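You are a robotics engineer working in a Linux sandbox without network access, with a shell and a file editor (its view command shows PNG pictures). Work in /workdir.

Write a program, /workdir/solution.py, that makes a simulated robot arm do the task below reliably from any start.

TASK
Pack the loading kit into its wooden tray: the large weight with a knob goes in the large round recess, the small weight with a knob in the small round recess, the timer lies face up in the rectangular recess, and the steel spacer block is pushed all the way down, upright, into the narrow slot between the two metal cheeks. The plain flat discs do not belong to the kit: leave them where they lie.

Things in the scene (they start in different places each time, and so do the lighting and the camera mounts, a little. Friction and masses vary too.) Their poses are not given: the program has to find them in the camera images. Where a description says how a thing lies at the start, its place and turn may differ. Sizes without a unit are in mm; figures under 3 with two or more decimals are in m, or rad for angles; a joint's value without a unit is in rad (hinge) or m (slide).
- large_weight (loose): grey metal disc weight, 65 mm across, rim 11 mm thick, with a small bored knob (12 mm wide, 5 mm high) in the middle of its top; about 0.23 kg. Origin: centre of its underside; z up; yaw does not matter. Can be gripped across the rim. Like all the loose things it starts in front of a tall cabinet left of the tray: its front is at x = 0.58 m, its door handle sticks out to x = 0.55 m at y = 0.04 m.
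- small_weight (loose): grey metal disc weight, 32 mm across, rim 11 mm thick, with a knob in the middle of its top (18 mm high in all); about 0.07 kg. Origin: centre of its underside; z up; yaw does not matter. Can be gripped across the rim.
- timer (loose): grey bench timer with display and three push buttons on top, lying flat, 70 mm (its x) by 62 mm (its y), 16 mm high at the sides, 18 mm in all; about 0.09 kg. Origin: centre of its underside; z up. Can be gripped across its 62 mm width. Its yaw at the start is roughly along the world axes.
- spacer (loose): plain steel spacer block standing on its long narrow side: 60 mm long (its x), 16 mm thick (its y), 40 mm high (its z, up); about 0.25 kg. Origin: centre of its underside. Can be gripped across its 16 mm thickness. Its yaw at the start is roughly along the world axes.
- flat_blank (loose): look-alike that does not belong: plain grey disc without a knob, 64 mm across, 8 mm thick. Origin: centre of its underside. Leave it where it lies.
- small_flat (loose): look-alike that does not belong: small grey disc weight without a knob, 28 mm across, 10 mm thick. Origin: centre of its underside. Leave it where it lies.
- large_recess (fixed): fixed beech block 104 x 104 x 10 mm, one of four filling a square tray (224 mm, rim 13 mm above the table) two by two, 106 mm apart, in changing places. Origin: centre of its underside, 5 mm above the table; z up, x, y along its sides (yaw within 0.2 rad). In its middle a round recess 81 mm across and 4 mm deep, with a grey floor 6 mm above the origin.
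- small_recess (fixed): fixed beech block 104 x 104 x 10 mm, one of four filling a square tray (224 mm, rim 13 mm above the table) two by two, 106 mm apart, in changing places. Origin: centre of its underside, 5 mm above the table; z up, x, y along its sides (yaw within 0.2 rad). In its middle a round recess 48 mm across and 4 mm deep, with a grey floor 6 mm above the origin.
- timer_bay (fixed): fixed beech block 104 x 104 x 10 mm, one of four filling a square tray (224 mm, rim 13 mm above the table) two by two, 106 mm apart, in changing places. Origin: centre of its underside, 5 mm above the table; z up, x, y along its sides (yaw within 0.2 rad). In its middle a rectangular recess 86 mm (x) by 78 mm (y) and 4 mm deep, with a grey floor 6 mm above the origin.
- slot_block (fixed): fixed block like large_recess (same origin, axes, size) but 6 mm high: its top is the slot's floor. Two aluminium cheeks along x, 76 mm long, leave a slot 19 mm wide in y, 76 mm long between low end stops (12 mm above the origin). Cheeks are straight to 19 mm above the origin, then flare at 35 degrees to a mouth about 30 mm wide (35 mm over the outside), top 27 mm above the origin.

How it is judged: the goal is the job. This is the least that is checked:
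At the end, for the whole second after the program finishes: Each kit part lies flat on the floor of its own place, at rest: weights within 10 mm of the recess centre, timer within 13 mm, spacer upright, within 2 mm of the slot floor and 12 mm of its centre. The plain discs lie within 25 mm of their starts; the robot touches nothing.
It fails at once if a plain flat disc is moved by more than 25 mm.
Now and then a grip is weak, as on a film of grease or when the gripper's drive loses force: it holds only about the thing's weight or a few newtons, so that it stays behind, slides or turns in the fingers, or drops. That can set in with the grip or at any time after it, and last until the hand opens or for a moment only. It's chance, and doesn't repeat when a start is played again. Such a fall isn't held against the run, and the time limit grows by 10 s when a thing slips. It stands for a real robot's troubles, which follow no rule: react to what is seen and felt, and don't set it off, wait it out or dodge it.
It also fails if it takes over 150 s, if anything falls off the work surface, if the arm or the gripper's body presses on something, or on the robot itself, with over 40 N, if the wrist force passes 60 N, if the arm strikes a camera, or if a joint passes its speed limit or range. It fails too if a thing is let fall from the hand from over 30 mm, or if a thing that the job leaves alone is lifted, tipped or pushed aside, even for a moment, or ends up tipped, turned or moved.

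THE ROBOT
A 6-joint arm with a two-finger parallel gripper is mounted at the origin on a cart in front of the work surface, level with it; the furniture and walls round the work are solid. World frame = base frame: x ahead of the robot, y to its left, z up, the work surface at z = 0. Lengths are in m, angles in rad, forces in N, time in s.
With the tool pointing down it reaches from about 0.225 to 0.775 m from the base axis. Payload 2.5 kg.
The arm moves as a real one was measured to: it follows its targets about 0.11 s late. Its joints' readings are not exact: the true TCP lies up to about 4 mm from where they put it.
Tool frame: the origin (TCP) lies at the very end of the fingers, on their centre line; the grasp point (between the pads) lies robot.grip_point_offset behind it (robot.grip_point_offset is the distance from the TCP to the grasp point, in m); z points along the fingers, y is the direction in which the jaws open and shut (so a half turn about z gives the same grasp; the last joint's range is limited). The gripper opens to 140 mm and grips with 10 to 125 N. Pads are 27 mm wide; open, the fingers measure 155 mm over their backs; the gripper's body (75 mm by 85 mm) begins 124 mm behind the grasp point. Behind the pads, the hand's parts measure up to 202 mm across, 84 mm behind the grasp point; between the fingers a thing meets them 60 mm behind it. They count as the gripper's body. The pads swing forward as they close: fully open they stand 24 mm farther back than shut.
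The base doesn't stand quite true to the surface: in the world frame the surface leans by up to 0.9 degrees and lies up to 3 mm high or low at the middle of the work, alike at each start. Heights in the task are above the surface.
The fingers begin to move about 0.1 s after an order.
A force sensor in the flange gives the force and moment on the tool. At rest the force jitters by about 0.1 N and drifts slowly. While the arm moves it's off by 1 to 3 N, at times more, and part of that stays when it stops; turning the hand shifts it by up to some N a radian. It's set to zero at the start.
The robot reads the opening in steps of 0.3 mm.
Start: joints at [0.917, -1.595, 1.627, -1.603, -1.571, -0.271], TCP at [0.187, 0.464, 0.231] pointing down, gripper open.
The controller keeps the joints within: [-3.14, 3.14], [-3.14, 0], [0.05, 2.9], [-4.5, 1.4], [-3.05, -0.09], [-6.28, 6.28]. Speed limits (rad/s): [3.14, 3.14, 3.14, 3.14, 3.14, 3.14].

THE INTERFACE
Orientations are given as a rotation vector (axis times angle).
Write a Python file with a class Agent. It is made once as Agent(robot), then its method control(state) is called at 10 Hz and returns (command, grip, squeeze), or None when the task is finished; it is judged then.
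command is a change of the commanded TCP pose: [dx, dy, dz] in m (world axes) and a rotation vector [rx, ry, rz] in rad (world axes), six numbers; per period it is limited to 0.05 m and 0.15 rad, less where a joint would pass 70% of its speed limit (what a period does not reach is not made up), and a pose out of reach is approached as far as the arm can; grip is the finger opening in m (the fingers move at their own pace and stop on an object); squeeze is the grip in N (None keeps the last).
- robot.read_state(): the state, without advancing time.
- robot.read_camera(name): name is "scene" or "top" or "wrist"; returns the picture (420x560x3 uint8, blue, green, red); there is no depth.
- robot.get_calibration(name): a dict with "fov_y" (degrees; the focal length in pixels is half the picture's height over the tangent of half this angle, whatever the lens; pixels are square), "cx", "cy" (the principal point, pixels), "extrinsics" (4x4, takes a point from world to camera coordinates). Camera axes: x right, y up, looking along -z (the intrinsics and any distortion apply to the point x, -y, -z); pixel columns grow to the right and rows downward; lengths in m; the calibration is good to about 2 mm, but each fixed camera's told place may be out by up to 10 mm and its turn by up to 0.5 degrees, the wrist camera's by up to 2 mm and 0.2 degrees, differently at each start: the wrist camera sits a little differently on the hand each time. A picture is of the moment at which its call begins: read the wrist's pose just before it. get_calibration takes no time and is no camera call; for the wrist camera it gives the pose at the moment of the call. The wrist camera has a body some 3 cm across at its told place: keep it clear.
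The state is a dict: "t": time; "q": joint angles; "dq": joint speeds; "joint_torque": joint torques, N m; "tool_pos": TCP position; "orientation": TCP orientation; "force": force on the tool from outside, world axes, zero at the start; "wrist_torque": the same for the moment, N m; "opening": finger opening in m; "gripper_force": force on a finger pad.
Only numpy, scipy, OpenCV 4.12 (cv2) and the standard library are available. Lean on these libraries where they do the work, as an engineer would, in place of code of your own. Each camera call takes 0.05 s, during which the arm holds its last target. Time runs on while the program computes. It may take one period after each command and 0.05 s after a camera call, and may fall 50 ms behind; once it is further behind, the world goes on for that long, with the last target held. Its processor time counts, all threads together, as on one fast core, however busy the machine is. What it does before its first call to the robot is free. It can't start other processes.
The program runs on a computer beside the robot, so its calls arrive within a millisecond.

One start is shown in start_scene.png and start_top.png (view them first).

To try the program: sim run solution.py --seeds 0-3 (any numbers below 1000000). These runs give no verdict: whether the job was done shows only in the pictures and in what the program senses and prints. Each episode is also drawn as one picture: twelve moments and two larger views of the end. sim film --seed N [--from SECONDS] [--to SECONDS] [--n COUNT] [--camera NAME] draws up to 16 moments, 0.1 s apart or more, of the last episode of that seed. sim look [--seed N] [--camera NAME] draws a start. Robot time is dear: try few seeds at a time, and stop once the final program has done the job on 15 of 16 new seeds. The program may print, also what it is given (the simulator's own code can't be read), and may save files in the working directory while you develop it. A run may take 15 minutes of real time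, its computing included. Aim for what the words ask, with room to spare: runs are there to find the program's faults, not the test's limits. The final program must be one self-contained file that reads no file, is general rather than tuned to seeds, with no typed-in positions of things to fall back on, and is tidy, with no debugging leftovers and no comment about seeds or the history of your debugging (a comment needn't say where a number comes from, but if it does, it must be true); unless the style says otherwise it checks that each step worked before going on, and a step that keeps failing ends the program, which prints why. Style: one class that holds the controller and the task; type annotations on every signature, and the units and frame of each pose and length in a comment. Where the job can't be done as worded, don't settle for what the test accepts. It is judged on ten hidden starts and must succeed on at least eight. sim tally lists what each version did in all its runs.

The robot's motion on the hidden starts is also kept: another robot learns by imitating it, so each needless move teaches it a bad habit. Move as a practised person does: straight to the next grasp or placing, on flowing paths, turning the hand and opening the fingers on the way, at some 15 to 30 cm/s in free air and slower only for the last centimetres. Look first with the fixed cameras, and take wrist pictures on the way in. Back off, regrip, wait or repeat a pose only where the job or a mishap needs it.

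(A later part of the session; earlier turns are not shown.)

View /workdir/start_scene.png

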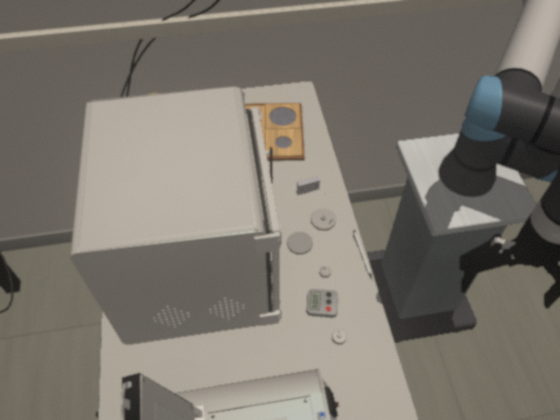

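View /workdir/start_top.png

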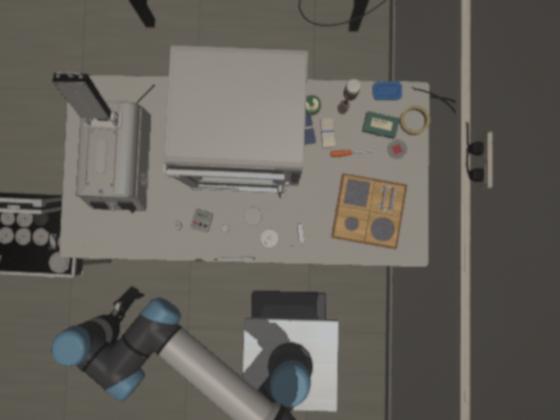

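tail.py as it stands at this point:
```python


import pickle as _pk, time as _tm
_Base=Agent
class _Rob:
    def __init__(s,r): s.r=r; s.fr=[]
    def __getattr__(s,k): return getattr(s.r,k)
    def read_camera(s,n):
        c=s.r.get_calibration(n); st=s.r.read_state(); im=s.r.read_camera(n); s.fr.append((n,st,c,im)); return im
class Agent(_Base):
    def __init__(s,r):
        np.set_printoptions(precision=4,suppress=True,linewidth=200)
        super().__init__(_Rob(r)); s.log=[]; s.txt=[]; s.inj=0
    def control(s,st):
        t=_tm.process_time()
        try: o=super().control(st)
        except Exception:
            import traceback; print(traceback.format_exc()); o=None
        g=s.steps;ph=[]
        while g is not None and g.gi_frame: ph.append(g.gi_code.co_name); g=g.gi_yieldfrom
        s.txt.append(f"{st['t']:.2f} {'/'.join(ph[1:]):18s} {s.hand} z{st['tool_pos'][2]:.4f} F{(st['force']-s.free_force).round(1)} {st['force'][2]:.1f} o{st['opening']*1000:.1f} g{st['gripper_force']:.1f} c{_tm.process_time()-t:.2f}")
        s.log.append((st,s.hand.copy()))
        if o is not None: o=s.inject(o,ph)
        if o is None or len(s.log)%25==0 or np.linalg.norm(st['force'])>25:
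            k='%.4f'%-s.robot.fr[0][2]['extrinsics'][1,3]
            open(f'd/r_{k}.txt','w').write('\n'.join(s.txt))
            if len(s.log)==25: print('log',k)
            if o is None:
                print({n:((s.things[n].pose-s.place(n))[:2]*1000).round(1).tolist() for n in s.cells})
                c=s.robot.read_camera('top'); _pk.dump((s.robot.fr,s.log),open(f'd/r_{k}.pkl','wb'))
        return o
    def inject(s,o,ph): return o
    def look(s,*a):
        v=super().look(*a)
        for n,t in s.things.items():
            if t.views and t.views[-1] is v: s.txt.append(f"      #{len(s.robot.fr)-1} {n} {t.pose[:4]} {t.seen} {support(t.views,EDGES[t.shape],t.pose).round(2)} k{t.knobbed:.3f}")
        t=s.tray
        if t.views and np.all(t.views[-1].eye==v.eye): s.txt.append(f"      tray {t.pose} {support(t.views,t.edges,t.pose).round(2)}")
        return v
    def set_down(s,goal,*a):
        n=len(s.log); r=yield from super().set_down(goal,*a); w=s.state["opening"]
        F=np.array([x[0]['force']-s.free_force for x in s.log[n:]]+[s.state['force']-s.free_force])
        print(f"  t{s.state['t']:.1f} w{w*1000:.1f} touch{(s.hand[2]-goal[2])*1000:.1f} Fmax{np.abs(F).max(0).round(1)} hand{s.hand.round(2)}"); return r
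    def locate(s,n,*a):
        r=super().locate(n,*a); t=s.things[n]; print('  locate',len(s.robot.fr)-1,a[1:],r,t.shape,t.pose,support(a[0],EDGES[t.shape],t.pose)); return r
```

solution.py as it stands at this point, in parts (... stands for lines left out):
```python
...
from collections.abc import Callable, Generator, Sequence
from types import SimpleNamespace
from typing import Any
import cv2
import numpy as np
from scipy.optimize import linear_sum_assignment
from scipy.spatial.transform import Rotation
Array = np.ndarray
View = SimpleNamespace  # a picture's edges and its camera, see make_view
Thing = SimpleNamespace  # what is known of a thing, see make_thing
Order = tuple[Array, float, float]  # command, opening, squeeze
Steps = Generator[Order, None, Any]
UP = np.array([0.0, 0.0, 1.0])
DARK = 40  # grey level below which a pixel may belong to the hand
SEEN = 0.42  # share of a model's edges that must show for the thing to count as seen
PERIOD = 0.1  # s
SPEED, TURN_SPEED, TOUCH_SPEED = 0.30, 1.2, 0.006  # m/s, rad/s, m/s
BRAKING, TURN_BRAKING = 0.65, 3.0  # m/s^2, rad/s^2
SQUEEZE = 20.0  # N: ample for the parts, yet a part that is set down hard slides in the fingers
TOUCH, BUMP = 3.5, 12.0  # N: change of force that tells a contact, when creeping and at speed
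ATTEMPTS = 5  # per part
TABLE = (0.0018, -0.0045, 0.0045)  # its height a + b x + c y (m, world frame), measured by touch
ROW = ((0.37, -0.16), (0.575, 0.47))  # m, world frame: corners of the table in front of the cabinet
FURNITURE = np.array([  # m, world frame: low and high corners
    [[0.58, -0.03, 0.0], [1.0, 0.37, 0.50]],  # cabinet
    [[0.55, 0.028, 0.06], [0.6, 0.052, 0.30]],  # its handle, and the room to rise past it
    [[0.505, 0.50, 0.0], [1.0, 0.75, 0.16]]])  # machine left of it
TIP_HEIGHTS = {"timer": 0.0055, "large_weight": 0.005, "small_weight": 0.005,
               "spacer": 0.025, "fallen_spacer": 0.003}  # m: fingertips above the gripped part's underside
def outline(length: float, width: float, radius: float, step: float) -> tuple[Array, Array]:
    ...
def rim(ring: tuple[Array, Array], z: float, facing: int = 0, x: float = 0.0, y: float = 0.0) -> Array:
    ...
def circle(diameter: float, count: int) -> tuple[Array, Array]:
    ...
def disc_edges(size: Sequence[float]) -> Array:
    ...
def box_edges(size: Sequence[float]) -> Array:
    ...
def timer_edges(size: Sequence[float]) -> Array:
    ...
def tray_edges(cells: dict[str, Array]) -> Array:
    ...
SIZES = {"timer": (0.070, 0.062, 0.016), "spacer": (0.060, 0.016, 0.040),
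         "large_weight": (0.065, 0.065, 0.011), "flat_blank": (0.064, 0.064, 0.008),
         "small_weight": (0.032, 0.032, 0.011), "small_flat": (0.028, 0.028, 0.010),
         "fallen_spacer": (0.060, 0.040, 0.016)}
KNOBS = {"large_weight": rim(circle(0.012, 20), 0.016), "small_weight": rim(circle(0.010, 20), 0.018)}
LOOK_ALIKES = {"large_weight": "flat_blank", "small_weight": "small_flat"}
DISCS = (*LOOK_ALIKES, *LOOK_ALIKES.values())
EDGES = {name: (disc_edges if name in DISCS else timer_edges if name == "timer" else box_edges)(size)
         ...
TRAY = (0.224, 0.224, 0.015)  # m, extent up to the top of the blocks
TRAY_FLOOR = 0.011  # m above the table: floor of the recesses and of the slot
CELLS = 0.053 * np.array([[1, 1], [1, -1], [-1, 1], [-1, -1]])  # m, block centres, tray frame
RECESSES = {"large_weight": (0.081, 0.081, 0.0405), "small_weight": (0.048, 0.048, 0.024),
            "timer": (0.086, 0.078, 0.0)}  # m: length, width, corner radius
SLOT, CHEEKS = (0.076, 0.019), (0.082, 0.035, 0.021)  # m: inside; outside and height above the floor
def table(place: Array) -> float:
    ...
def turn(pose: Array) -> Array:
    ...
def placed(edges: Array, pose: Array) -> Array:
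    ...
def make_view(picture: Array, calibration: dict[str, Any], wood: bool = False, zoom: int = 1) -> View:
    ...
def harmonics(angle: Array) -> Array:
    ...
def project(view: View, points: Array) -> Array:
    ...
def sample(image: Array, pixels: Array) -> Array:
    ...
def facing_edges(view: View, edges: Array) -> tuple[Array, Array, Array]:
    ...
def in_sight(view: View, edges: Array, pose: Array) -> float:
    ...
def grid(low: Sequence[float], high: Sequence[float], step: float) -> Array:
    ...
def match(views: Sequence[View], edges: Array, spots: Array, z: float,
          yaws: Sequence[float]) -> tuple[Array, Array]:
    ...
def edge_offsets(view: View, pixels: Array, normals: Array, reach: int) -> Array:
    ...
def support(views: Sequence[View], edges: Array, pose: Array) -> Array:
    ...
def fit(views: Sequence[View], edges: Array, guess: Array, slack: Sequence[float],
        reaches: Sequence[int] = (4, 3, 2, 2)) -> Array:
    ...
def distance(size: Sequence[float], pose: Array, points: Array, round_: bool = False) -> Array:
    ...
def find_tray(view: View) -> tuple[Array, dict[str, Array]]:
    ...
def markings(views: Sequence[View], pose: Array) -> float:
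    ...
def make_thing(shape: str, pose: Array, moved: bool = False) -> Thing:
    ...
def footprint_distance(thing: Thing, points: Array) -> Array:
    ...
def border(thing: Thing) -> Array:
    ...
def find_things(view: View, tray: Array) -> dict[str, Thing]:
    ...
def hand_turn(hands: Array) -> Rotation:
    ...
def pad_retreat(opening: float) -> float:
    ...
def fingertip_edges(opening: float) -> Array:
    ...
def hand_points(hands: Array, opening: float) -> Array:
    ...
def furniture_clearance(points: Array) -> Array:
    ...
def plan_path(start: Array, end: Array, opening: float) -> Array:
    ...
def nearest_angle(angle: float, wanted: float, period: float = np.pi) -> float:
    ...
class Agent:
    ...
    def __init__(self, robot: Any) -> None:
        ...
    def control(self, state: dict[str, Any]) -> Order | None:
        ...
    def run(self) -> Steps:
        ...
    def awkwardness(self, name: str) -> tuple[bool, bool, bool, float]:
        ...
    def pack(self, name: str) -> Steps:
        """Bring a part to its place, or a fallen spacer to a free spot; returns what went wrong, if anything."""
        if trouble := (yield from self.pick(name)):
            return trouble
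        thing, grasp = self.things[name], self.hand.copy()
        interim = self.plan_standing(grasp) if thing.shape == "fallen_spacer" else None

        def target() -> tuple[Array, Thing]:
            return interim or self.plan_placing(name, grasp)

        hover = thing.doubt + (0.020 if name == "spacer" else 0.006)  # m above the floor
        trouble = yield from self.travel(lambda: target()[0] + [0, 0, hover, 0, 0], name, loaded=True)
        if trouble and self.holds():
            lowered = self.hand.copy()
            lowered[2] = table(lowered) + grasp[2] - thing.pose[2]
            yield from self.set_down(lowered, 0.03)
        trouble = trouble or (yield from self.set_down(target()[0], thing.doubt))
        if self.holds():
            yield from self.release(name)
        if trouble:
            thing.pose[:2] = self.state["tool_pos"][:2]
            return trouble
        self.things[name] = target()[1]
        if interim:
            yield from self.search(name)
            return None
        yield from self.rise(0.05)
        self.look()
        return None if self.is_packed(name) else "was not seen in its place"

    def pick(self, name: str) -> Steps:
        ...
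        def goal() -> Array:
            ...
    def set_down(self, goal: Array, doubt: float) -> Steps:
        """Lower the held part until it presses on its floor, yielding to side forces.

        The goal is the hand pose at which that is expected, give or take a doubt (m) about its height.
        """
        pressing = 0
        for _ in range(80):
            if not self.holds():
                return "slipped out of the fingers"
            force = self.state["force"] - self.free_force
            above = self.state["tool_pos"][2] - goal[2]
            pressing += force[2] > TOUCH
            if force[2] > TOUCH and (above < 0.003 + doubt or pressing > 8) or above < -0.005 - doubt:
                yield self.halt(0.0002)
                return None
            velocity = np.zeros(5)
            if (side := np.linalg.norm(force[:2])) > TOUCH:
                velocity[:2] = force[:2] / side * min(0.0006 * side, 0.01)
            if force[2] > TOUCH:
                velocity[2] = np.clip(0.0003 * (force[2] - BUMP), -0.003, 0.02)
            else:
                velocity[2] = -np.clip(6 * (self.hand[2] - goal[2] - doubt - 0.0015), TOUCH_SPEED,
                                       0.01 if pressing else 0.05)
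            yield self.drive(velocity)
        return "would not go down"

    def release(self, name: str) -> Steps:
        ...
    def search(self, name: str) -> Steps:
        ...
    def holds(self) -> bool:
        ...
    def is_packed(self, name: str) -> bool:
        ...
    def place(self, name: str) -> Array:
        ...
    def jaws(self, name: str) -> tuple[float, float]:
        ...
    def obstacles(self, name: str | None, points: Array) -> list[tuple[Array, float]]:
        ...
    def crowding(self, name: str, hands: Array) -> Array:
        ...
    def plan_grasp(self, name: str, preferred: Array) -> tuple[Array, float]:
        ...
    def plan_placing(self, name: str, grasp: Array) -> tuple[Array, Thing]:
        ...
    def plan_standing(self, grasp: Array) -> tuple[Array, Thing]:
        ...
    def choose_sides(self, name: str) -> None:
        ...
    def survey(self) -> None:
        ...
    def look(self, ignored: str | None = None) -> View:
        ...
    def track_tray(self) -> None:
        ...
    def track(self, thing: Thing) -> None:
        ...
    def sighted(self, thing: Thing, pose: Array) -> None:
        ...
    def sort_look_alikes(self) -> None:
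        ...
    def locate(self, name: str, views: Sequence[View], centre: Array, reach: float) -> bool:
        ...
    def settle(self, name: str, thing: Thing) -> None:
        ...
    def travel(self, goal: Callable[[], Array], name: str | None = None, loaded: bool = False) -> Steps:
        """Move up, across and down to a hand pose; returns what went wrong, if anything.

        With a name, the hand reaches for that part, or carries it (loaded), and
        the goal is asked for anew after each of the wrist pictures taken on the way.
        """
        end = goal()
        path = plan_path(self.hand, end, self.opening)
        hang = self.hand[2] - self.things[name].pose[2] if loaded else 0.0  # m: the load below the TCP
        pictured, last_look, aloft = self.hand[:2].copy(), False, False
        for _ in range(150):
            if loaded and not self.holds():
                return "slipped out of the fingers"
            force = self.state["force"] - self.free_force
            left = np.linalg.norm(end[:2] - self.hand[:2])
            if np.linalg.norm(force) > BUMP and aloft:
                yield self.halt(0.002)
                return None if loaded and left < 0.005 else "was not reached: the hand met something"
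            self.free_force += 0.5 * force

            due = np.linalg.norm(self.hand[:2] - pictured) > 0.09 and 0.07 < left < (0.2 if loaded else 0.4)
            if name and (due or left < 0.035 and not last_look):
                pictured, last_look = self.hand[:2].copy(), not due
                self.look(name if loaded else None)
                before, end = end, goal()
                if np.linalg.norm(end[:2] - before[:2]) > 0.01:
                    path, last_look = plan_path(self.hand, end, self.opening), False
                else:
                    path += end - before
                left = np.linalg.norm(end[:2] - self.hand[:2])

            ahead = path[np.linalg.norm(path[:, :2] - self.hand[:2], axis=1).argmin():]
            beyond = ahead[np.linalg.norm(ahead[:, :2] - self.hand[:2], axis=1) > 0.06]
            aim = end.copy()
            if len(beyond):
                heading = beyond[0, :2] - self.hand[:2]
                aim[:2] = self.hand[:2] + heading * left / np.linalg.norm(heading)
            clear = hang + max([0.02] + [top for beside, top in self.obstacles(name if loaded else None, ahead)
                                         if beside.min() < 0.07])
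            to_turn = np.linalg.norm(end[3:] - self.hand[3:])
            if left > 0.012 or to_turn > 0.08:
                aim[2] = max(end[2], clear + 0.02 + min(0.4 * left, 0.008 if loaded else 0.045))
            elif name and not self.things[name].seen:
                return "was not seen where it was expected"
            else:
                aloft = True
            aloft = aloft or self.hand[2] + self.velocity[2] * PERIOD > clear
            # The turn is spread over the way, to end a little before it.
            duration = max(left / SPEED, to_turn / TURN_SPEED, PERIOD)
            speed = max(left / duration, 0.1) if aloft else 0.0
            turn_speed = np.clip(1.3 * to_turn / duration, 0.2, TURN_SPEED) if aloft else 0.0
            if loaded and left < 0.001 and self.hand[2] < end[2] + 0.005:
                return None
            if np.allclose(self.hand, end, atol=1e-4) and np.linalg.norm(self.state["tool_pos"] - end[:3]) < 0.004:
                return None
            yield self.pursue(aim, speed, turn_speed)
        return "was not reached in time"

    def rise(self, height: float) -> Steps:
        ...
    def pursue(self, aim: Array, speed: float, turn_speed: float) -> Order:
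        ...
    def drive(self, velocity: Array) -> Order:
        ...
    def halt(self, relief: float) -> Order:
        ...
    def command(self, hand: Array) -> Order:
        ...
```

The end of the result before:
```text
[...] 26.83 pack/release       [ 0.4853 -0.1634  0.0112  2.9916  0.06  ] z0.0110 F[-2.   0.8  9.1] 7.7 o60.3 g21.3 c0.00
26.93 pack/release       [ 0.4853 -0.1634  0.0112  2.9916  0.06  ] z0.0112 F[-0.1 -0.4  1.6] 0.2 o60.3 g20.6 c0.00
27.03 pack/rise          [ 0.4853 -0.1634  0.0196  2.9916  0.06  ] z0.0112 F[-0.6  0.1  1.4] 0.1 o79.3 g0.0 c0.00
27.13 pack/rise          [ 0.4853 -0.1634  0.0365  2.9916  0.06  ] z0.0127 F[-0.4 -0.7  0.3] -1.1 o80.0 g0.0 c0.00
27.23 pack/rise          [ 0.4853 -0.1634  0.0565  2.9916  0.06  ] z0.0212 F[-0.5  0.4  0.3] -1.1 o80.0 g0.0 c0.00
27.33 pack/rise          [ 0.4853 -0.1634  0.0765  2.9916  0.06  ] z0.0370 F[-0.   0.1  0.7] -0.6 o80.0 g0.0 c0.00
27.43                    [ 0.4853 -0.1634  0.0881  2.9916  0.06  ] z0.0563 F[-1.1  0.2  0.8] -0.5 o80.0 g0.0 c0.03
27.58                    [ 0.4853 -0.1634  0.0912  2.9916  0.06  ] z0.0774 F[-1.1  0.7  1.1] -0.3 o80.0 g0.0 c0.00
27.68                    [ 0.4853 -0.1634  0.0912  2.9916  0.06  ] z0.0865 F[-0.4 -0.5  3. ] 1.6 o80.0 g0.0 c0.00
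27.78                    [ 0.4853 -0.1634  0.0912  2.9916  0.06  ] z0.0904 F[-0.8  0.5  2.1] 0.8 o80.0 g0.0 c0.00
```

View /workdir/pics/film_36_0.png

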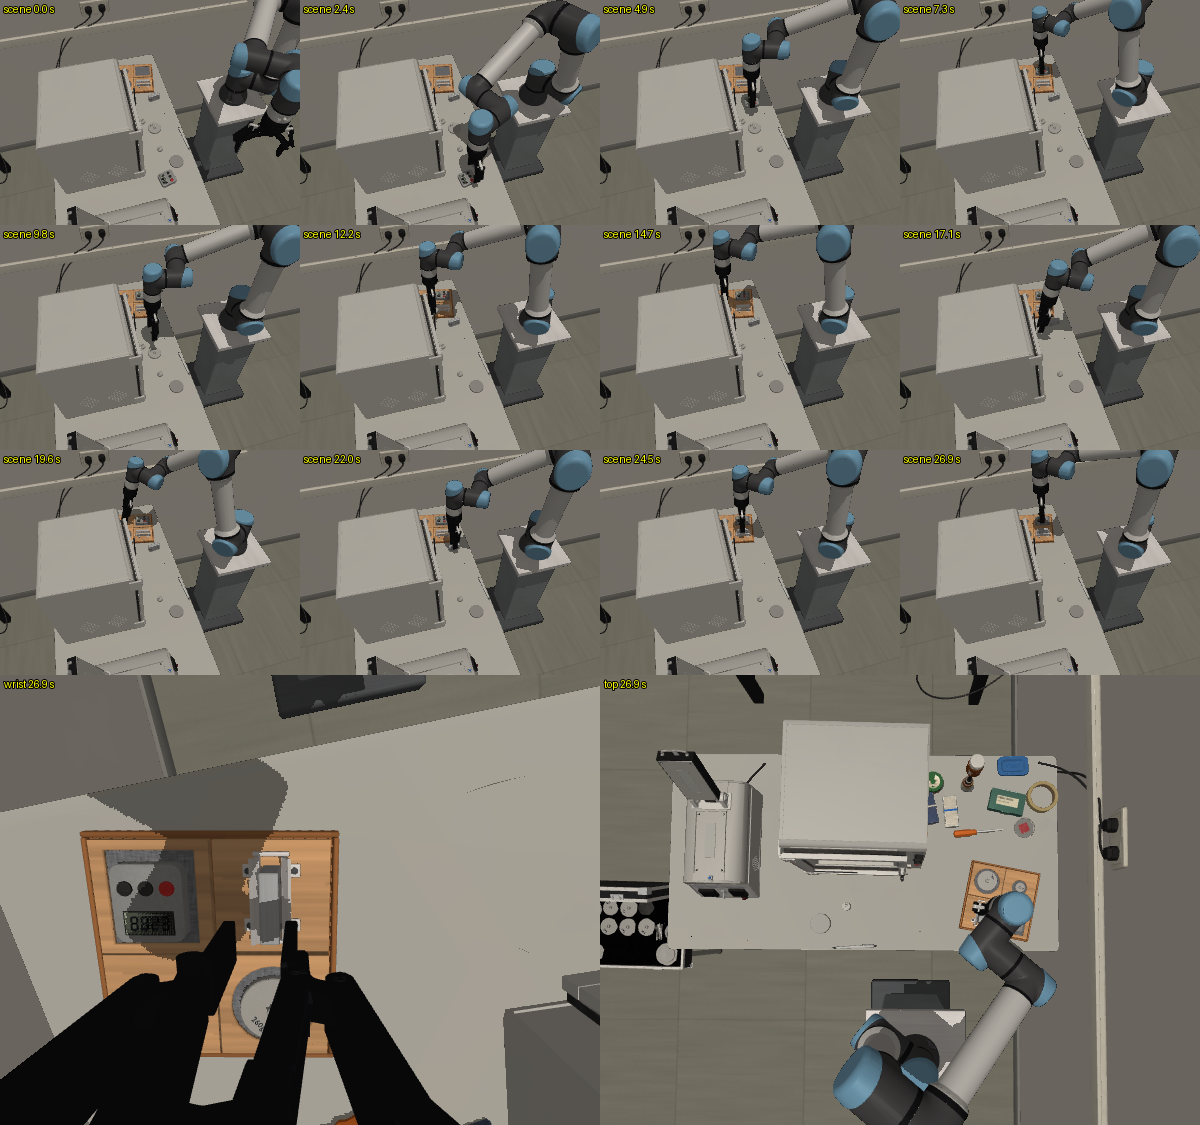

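```bash
cd /workdir; cat ed.py - > e2.py <<'E'
between("        hover = thing.doubt","        if trouble and self.holds",'''        hover = 0.020 if name == "spacer" else 0.006  # m above the floor
        trouble = yield from self.travel(lambda: target()[0] + [0, 0, hover + thing.doubt, 0, 0], name, loaded=True)
''')
rep('''        pictured, last_look, aloft = self.hand[:2].copy(), False, False
''','''        pictured, last_look, aloft = self.hand[:2].copy(), False, False
        grips = []  # pad force (N) and opening (m) along the way
''')
rep('''            force = self.state["force"] - self.free_force
            left =''','''            grips.append((self.state["gripper_force"], self.state["opening"]))
            if loaded and len(grips) > 2 and np.any(np.ptp(grips[1:], axis=0) > (3.0, 0.0005)):
                # The grip has wavered, so the part may hang lower in it.
                self.things[name].doubt, grips = 0.010, []
                end = goal()
            force = self.state["force"] - self.free_force
            left =''')
save()
E
python3 - <<'E'
s=open('/workdir/tail.py').read()
s=s.replace("        if o is not None: o=s.inject(o,ph)\n","""        if o is not None: o=s.inject(o,ph)
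        if ph[1:3] in (['pack','travel'],['pack','set_down']) and st['gripper_force']<15 and s.log[-2][0]['gripper_force']>=15: print('  weak',round(st['t'],1))
""").replace("""hand{s.hand.round(2)}""","""hand{s.hand.round(2)} d{a}""")
open('/workdir/tail.py','w').write(s)
E
python3 e2.py; sim run dev.py --seeds 2-7
```

```text
seed 2: ran (29.63 s, 0.38 s of it while the program computed)
  peaks (forces smoothed over 0.04 s; joint_speed as a share of its limit): {'wrist_N': 7.71, 'joint_speed': 0.51}
  printed:
    log 0.4920
      t7.1 w61.0 touch-0.9 Fmax[1.1 1.2 4.4] hand[ 0.55 -0.37  0.01  2.98  0.  ] d(0.0,)
      t15.5 w28.1 touch-0.7 Fmax[1.3 1.8 6.3] hand[ 0.57 -0.26  0.01  3.14  0.  ] d(0.0,)
      t21.9 w14.9 touch-0.5 Fmax[0.8 1.2 6.2] hand[ 0.47 -0.25  0.03  2.98  0.  ] d(0.0,)
      t27.3 w60.0 touch-0.7 Fmax[1.2 1.4 8.2] hand[ 0.45 -0.35  0.01  3.14  0.  ] d(0.0,)
    All four parts were seen in their places.
    {'large_weight': [-1.4, -0.3], 'small_weight': [-0.4, -0.4], 'timer': [-0.4, -0.8], 'spacer': [-0.6, 0.0]}
seed 3: ran (28.35 s, 0.4 s of it while the program computed)
  peaks (forces smoothed over 0.04 s; joint_speed as a share of its limit): {'wrist_N': 7.55, 'joint_speed': 0.48}
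  printed:
    log 0.4847
      t6.8 w60.0 touch-0.2 Fmax[1.8 1.6 7.1] hand[ 0.6  -0.21  0.01  3.14  0.  ] d(0.0,)
      t13.7 w29.2 touch-0.6 Fmax[1.1 1.9 5.4] hand[ 0.49 -0.22  0.01  3.14  0.  ] d(0.0,)
      t20.1 w14.9 touch-0.9 Fmax[1.5 1.4 9.9] hand[ 0.5  -0.32  0.03  3.18  0.06] d(0.0,)
      t26.1 w61.0 touch-0.6 Fmax[1.6 1.3 6.4] hand[ 0.6  -0.32  0.01  3.18  0.  ] d(0.0,)
    All four parts were seen in their places.
    {'large_weight': [0.6, 0.6], 'small_weight': [0.1, -0.3], 'timer': [1.0, 0.4], 'spacer': [1.8, -0.2]}
seed 4: ran (26.32 s, 0.38 s of it while the program computed)
  peaks (forces smoothed over 0.04 s; joint_speed as a share of its limit): {'wrist_N': 11.72, 'joint_speed': 0.51}
  printed:
    log 0.5053
      t6.9 w60.7 touch-0.4 Fmax[1.5 1.3 7.6] hand[ 0.45 -0.27  0.01  3.14  0.  ] d(0.0,)
      t13.3 w29.2 touch-0.5 Fmax[ 2.7  1.6 10.5] hand[ 0.47 -0.17  0.01  3.14  0.  ] d(0.0,)
      t18.7 w61.0 touch-0.3 Fmax[2.3 0.6 3.7] hand[ 0.57 -0.18  0.01  2.98  0.  ] d(0.0,)
      t24.0 w14.9 touch-0.5 Fmax[1.6 0.9 5.3] hand[ 0.56 -0.29  0.03  2.98  0.06] d(0.0,)
    All four parts were seen in their places.
    {'large_weight': [1.7, -0.2], 'small_weight': [2.4, 1.1], 'timer': [1.0, -0.1], 'spacer': [1.0, -0.7]}
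seed 5: ran (30.97 s, 0.38 s of it while the program computed)
  peaks (forces smoothed over 0.04 s; joint_speed as a share of its limit): {'wrist_N': 8.96, 'joint_speed': 0.5}
  printed:
    log 0.4931
      t6.8 w60.7 touch-0.3 Fmax[0.9 0.8 6.2] hand[ 0.51 -0.21  0.01  3.05  0.  ] d(0.0,)
      t13.8 w14.9 touch-0.6 Fmax[3.1 0.7 8.9] hand[ 0.62 -0.22  0.03  3.06  0.  ] d(0.0,)
      t20.1 w60.0 touch-0.5 Fmax[1.5 0.9 5.3] hand[ 0.61 -0.33  0.01  3.14  0.  ] d(0.0,)
    23.0 s: small_weight was not seen where it was expected.
      locate 28 (array([0.4752, 0.2226]), 0.05) False small_weight [0.4752 0.2226 0.     0.     0.     0.    ] [0.0614 0.0403]
      locate 28 (array([0.4752, 0.2226]), 0.13) True small_weight [0.426  0.1533 0.0006 0.     0.     0.    ] [0.8504 0.8261]
      t28.7 w28.8 touch-1.0 Fmax[1.3 1.1 4.3] hand[ 0.5  -0.32  0.01  3.14  0.  ] d(0.0,)
    All four parts were seen in their places.
    {'large_weight': [0.4, 1.6], 'small_weight': [0.2, -0.2], 'timer': [-4.7, 1.6], 'spacer': [0.3, -0.3]}
seed 6: ran (27.25 s, 0.3 s of it while the program computed)
  peaks (forces smoothed over 0.04 s; joint_speed as a share of its limit): {'wrist_N': 10.63, 'joint_speed': 0.48}
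  printed:
    log 0.4849
      t7.2 w60.7 touch-0.2 Fmax[2.1 0.8 6.4] hand[ 0.57 -0.19  0.01  3.09  0.  ] d(0.0,)
      t14.1 w28.8 touch-1.0 Fmax[1.9 1.  8.3] hand[ 0.56 -0.29  0.01  3.14  0.  ] d(0.0,)
      t20.1 w60.3 touch-0.6 Fmax[ 1.3  2.2 11.9] hand[ 0.46 -0.29  0.01  3.14  0.  ] d(0.0,)
      t24.9 w14.9 touch-0.1 Fmax[2.1 1.1 8.6] hand[ 0.46 -0.18  0.03  3.09  0.  ] d(0.0,)
    All four parts were seen in their places.
    {'large_weight': [1.0, 0.9], 'small_weight': [-1.3, -0.3], 'timer': [2.7, -0.7], 'spacer': [0.4, -0.1]}
seed 7: ran (29.34 s, 0.29 s of it while the program computed)
  peaks (forces smoothed over 0.04 s; joint_speed as a share of its limit): {'wrist_N': 10.12, 'joint_speed': 0.48}
  printed:
    log 0.4839
      t7.4 w14.9 touch-1.0 Fmax[1.8 1.4 7.8] hand[ 0.46 -0.32  0.03  3.03  0.  ] d(0.0,)
      t16.2 w28.5 touch1.7 Fmax[1.6 1.7 8.6] hand[ 0.58 -0.22  0.02  3.14  0.  ] d(0.01,)
      t21.7 w59.7 touch1.9 Fmax[ 1.5  1.6 10.9] hand[ 0.47 -0.21  0.01  3.14  0.  ] d(0.0,)
      t27.0 w61.0 touch-0.6 Fmax[0.7 1.1 6.7] hand[ 0.57 -0.33  0.01  3.04  0.  ] d(0.0,)
    All four parts were seen in their places.
    {'large_weight': [1.1, -1.2], 'small_weight': [-0.4, -0.4], 'timer': [0.7, -0.1], 'spacer': [2.1, -0.2]}
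seed 2 drawn, picture: /workdir/pics/film_42_2.png
seed 3 drawn, picture: /workdir/pics/film_42_3.png
seed 4 drawn, picture: /workdir/pics/film_42_4.png
seed 5 drawn, picture: /workdir/pics/film_42_5.png
seed 6 drawn, picture: /workdir/pics/film_42_6.png
seed 7 drawn, picture: /workdir/pics/film_42_7.png
6 run
```

```bash
cd /workdir; grep -e small -e timer d/r_0.4931.txt; echo; grep -e small d/r_0.4839.txt; awk '$1>11 && $1<13 || $1>18.3 && $1<22' d/r_0.4839.txt | grep -v '^ '; python3 -c "
import pickle,cv2,numpy as np
fr=pickle.load(open('d/r_0.4931.pkl','rb'))[0]
cv2.imwrite('w.png',np.vstack([np.hstack([fr[i][3] for i in r]) for r in ((2,3,4),(8,24,25))]))"
```

View /workdir/w.png

```text
      #2 timer [ 0.5104  0.359   0.0011 -0.086 ] True [0.86] k0.000
      #2 small_weight [0.4752 0.2226 0.     0.    ] False [0.12] k-0.002
      #2 small_flat [0.4259 0.355  0.0015 0.    ] True [0.77] k-0.135
      #3 small_flat [ 0.4262  0.355   0.0015 -0.    ] True [0.77 0.49] k-0.212
      #4 timer [ 0.5121  0.3593  0.0011 -0.0917] True [0.68 0.74] k0.000
      #4 small_flat [ 0.4272  0.3552  0.0015 -0.    ] True [0.66 0.57 0.76] k-0.226
      #5 small_weight [0.4752 0.2226 0.     0.    ] False [0.12 0.15] k-0.002
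      #8 timer [ 0.5071 -0.2119  0.0096 -0.0932] True [0.66] kinf
      #10 small_weight [0.4752 0.2226 0.     0.    ] False [0.12 0.15 0.13] k-0.002
      #11 small_weight [0.4752 0.2226 0.     0.    ] False [0.12 0.15 0.13 0.09] k-0.002
      #11 small_flat [ 0.4273  0.356   0.0015 -0.    ] True [0.6  0.54 0.64 0.33] k-0.184
      #12 small_weight [0.4752 0.2226 0.     0.    ] False [0.15 0.13 0.09 0.09] k-0.002
      #12 small_flat [0.4271 0.3573 0.0015 0.    ] True [0.31 0.53 0.58 0.86] k-0.259
      #19 small_weight [0.4752 0.2226 0.     0.    ] False [0.13 0.09 0.09 0.04] k-0.002
      #25 small_weight [0.4752 0.2226 0.     0.    ] False [0.09 0.09 0.04 0.04] k-0.002
      #26 small_weight [0.4752 0.2226 0.     0.    ] False [0.09 0.04 0.04 0.05] k-0.002
      #26 small_flat [0.4271 0.3574 0.0015 0.    ] True [0.54 0.59 0.85 0.86] k-0.332
      #27 small_flat [ 0.4272  0.3574  0.0015 -0.    ] True [0.87] k-0.377
      #28 small_flat [ 0.4273  0.3575  0.0015 -0.    ] True [0.87 0.87] k-0.376
      #29 small_flat [ 0.4274  0.3574  0.0015 -0.    ] True [0.87 0.87 0.88] k-0.398
      #30 timer [ 0.5073 -0.2115  0.0096 -0.1073] True [0.64] kinf
      #32 small_weight [ 0.5029 -0.3188  0.0091 -0.    ] True [0.55] kinf

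      #2 small_weight [0.4116 0.2986 0.0013 0.    ] True [0.85] k0.259
      #3 small_weight [ 0.4117  0.2986  0.0013 -0.    ] True [0.83 0.58] k0.185
      #4 small_weight [ 0.4119  0.299   0.0013 -0.    ] True [0.81 0.6  0.64] k0.141
      #5 small_flat [ 0.5069  0.0313 -0.0003 -0.    ] True [0.81] k-0.323
      #8 small_flat [ 0.5069  0.0315 -0.0003  0.    ] True [0.81 0.79] k-0.265
      #10 small_weight [ 0.4122  0.2994  0.0013 -0.    ] True [0.74 0.53 0.72 0.51] k0.026
      #11 small_weight [ 0.4125  0.3     0.0013 -0.    ] True [0.38 0.71 0.56 0.64] k0.103
      #11 small_flat [ 0.5071  0.0315 -0.0003  0.    ] True [0.81 0.77 0.52] k-0.290
      #12 small_flat [ 0.5071  0.0314 -0.0003  0.    ] True [0.82 0.77 0.52 0.72] k-0.301
      #13 small_flat [ 0.5068  0.0315 -0.0003  0.    ] True [0.79 0.47 0.71 0.65] k-0.332
      #14 small_weight [ 0.5772 -0.2232  0.0092  0.    ] True [0.48] kinf
      #15 small_flat [ 0.5066  0.0314 -0.0003  0.    ] True [0.45 0.71 0.69 0.82] k-0.327
      #16 small_flat [ 0.5066  0.0315 -0.0003  0.    ] True [0.71 0.7  0.83 0.73] k-0.318
      #17 small_flat [ 0.5065  0.0315 -0.0003  0.    ] True [0.71 0.83 0.73 0.55] k-0.329
      #18 small_flat [ 0.5067  0.0316 -0.0003  0.    ] True [0.81 0.75 0.58 0.15] k-0.184
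      #19 small_flat [ 0.5067  0.0318 -0.0003  0.    ] True [0.74 0.57 0.2  0.72] k-0.209
      #21 small_flat [ 0.5068  0.0316 -0.0003 -0.    ] True [0.58 0.2  0.71 0.78] k-0.189
      #22 small_flat [ 0.5067  0.0316 -0.0003 -0.    ] True [0.15 0.73 0.78 0.79] k-0.289
11.09 pack/pick          [0.4125 0.3    0.0058 3.1416 0.    ] z0.0077 F[ 0.  -0.4 -0.4] -0.9 o47.1 g0.0 c0.00
11.19 pack/pick          [0.4125 0.3    0.0058 3.1416 0.    ] z0.0060 F[-0.2 -0.   0.7] 0.3 o47.1 g0.0 c0.00
11.29 pack/travel        [0.4125 0.3    0.0142 3.1416 0.    ] z0.0059 F[-0.2 -0.5  1.9] 3.4 o29.5 g19.7 c0.00
11.39 pack/travel        [0.4125 0.3    0.0296 3.1416 0.    ] z0.0073 F[ 0.3  0.1 -1.9] -2.4 o29.5 g19.6 c0.00
11.49 pack/travel        [0.4137 0.2917 0.0412 3.1416 0.    ] z0.0155 F[ 0.2  0.3 -0.9] -2.2 o29.5 g19.4 c0.00
11.59 pack/travel        [0.4159 0.2749 0.0488 3.1416 0.    ] z0.0288 F[-0.3 -0.   0.4] -0.5 o28.5 g22.9 c0.00
11.69 pack/travel        [0.4195 0.2498 0.0525 3.1416 0.    ] z0.0402 F[-0.5  0.7  0.5] 0.1 o28.5 g22.1 c0.00
11.79 pack/travel        [0.4241 0.2202 0.0525 3.1416 0.    ] z0.0479 F[-0.3 -0.1 -0.8] -2.0 o28.5 g22.1 c0.00
11.89 pack/travel        [0.4291 0.1906 0.0525 3.1416 0.    ] z0.0517 F[-0.4  0.9  0.3] -0.7 o28.5 g22.1 c0.00
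11.99 pack/travel        [0.4346 0.1611 0.0525 3.1416 0.    ] z0.0524 F[ 0.9 -0.3  0. ] -0.9 o28.5 g22.1 c0.00
12.09 pack/travel        [0.4407 0.1317 0.0525 3.1416 0.    ] z0.0525 F[-0.1 -0.2  0.3] -0.4 o28.5 g22.1 c0.00
12.19 pack/travel        [0.4473 0.1025 0.0525 3.1416 0.    ] z0.0525 F[ 0.4 -0.2  0.2] -0.2 o28.5 g22.1 c0.00
12.29 pack/travel        [0.4544 0.0733 0.0525 3.1416 0.    ] z0.0525 F[-0.1 -0.3 -0.6] -1.6 o28.5 g22.1 c0.00
12.39 pack/travel        [0.4623 0.0444 0.0525 3.1416 0.    ] z0.0524 F[-0.5  0.3  0.1] -0.8 o28.5 g22.1 c0.00
12.49 pack/travel        [0.4708 0.0156 0.0525 3.1416 0.    ] z0.0524 F[-0.3  0.   0.3] -0.3 o28.5 g22.1 c0.00
12.59 pack/travel        [ 0.48   -0.013   0.0525  3.1416  0.    ] z0.0524 F[ 0.3 -0.5 -1. ] -2.5 o28.5 g22.1 c0.00
12.69 pack/travel        [ 0.4899 -0.0413  0.0525  3.1416  0.    ] z0.0525 F[-0.3  0.4  0.6] -0.4 o28.5 g22.1 c0.00
12.79 pack/travel        [ 0.5006 -0.0693  0.0525  3.1416  0.    ] z0.0525 F[-0.1 -0.4  0.1] -0.9 o28.5 g22.1 c0.00
12.89 pack/travel        [ 0.5121 -0.097   0.0525  3.1416  0.    ] z0.0525 F[-0.3  0.   0.7] 0.5 o28.5 g22.1 c0.04
18.39 pack/pick/travel   [0.4733 0.1159 0.0388 3.1416 0.    ] z0.0643 F[-0.3 -0.4  0.3] 1.3 o80.0 g0.0 c0.00
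18.49 pack/pick/travel   [0.4733 0.1175 0.0236 3.1416 0.    ] z0.0548 F[0.1 0.7 0.2] 1.4 o80.0 g0.0 c0.00
18.59 pack/pick/travel   [0.4733 0.1175 0.0123 3.1416 0.    ] z0.0393 F[ 0.  -0.1 -0.9] -0.6 o80.0 g0.0 c0.00
18.69 pack/pick/travel   [0.4733 0.1175 0.0049 3.1416 0.    ] z0.0245 F[-0.3  0.1 -0.3] -0.2 o80.0 g0.0 c0.00
18.79 pack/pick/travel   [0.4733 0.1175 0.0015 3.1416 0.    ] z0.0132 F[ 0.3 -0.1 -0.3] -0.6 o80.0 g0.0 c0.00
18.89 pack/pick/travel   [0.4733 0.1175 0.0015 3.1416 0.    ] z0.0058 F[-0.3 -0.2  0.3] 0.3 o80.0 g0.0 c0.00
18.99 pack/pick          [0.4733 0.1175 0.0015 3.1416 0.    ] z0.0023 F[-0.1 -0.2 -0.5] -1.1 o80.0 g0.0 c0.00
19.09 pack/pick          [0.4733 0.1175 0.0015 3.1416 0.    ] z0.0016 F[ 0.6 -0.4 -0.1] -0.6 o80.0 g0.0 c0.00
19.19 pack/travel        [0.4733 0.1175 0.01   3.1416 0.    ] z0.0016 F[-0.2 -0.3  3.5] 6.6 o60.3 g19.4 c0.00
19.29 pack/travel        [0.4733 0.1175 0.0256 3.1416 0.    ] z0.0031 F[ 0.3 -0.1 -3.7] -4.4 o60.3 g20.4 c0.00
19.39 pack/travel        [0.4733 0.1091 0.0374 3.1416 0.    ] z0.0112 F[ 0.1 -0.1 -1.7] -4.0 o60.3 g20.4 c0.00
19.49 pack/travel        [0.4733 0.0922 0.0453 3.1416 0.    ] z0.0247 F[-0.3  0.7 -0.5] -3.3 o60.3 g20.5 c0.00
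19.59 pack/travel        [0.4733 0.0668 0.0493 3.1416 0.    ] z0.0363 F[0.3 0.6 0.4] -2.0 o60.3 g20.5 c0.00
19.69 pack/travel        [0.4732 0.0368 0.0493 3.1416 0.    ] z0.0442 F[0.2 0.1 0.3] -1.8 o60.3 g20.5 c0.00
19.79 pack/travel        [0.4732 0.0068 0.0493 3.1416 0.    ] z0.0483 F[-0.3 -0.3 -0.1] -2.3 o60.3 g20.5 c0.00
19.89 pack/travel        [ 0.4732 -0.0232  0.0493  3.1416  0.    ] z0.0491 F[0.3 0.6 0.1] -2.1 o60.3 g20.5 c0.00
19.99 pack/travel        [ 0.4731 -0.0532  0.0493  3.1416  0.    ] z0.0492 F[-0.4 -0.2  0.1] -2.0 o60.3 g20.5 c0.03
20.14 pack/travel        [ 0.4731 -0.0832  0.0493  3.1416  0.    ] z0.0491 F[-0.4  1.9  0.5] -1.2 o60.3 g20.5 c0.00
20.24 pack/travel        [ 0.4731 -0.1132  0.0493  3.1416  0.    ] z0.0491 F[ 0.3 -0.3 -0.1] -1.9 o60.3 g20.5 c0.00
20.34 pack/travel        [ 0.473  -0.1432  0.0493  3.1416  0.    ] z0.0492 F[-0.3 -1.2  0. ] -1.7 o60.3 g20.5 c0.00
20.44 pack/travel        [ 0.473  -0.1699  0.0493  3.1416  0.    ] z0.0492 F[-0.  -0.4 -0.6] -3.0 o60.3 g20.5 c0.00
20.54 pack/travel        [ 0.473  -0.1901  0.0493  3.1416  0.    ] z0.0492 F[-0.5 -0.3  0.1] -2.1 o60.3 g20.5 c0.00
20.64 pack/travel        [ 0.4733 -0.2037  0.0493  3.1416  0.    ] z0.0492 F[ 0.7 -0.7  0.1] -2.1 o60.3 g20.5 c0.04
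20.79 pack/travel        [ 0.4734 -0.2109  0.0409  3.1416  0.    ] z0.0491 F[0.7 0.9 0.1] -2.0 o60.3 g20.5 c0.00
20.89 pack/travel        [ 0.4734 -0.2112  0.029   3.1416  0.    ] z0.0476 F[-0.1 -0.3  0.6] -1.0 o60.3 g20.5 c0.00
20.99 pack/travel        [ 0.4734 -0.2112  0.0211  3.1416  0.    ] z0.0399 F[-0.  -0.6  0. ] -1.5 o60.3 g20.5 c0.00
21.09 pack/set_down/set_down [ 0.4734 -0.2112  0.0161  3.1416  0.    ] z0.0296 F[-0.3  0.1 -0.9] -3.3 o60.3 g20.5 c0.00
21.19 pack/set_down/set_down [ 0.4734 -0.2112  0.014   3.1416  0.    ] z0.0216 F[ 0.3 -0.2  0.7] -1.7 o60.3 g20.5 c0.00
21.29 pack/set_down/set_down [ 0.4734 -0.2112  0.0131  3.1416  0.    ] z0.0166 F[ 0.   0.3 -0.2] -2.6 o60.3 g20.5 c0.00
21.39 pack/set_down/set_down [ 0.4734 -0.2112  0.0125  3.1416  0.    ] z0.0141 F[0.4 0.1 0. ] -2.3 o60.3 g20.5 c0.00
21.49 pack/set_down/set_down [ 0.4734 -0.2112  0.0119  3.1416  0.    ] z0.0130 F[ 0.2 -0.   2.3] -0.1 o60.0 g20.2 c0.00
21.59 pack/set_down/set_down [ 0.4736 -0.2113  0.013   3.1416  0.    ] z0.0128 F[-1.5  1.3 10.9] 8.5 o59.7 g19.6 c0.00
21.69 pack/release       [ 0.4736 -0.2113  0.013   3.1416  0.    ] z0.0128 F[-1.2  1.6 10.2] 7.8 o59.7 g19.6 c0.00
21.79 pack/release       [ 0.4736 -0.2113  0.013   3.1416  0.    ] z0.0130 F[1.  0.1 2.7] 0.4 o59.7 g20.1 c0.00
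21.89 pack/rise          [ 0.4736 -0.2113  0.0214  3.1416  0.    ] z0.0130 F[0.4 0.2 2.7] 0.4 o79.3 g0.0 c0.00
21.99 pack/rise          [ 0.4736 -0.2113  0.0383  3.1416  0.    ] z0.0145 F[0.2 0.6 1.7] -0.7 o80.0 g0.0 c0.00
```

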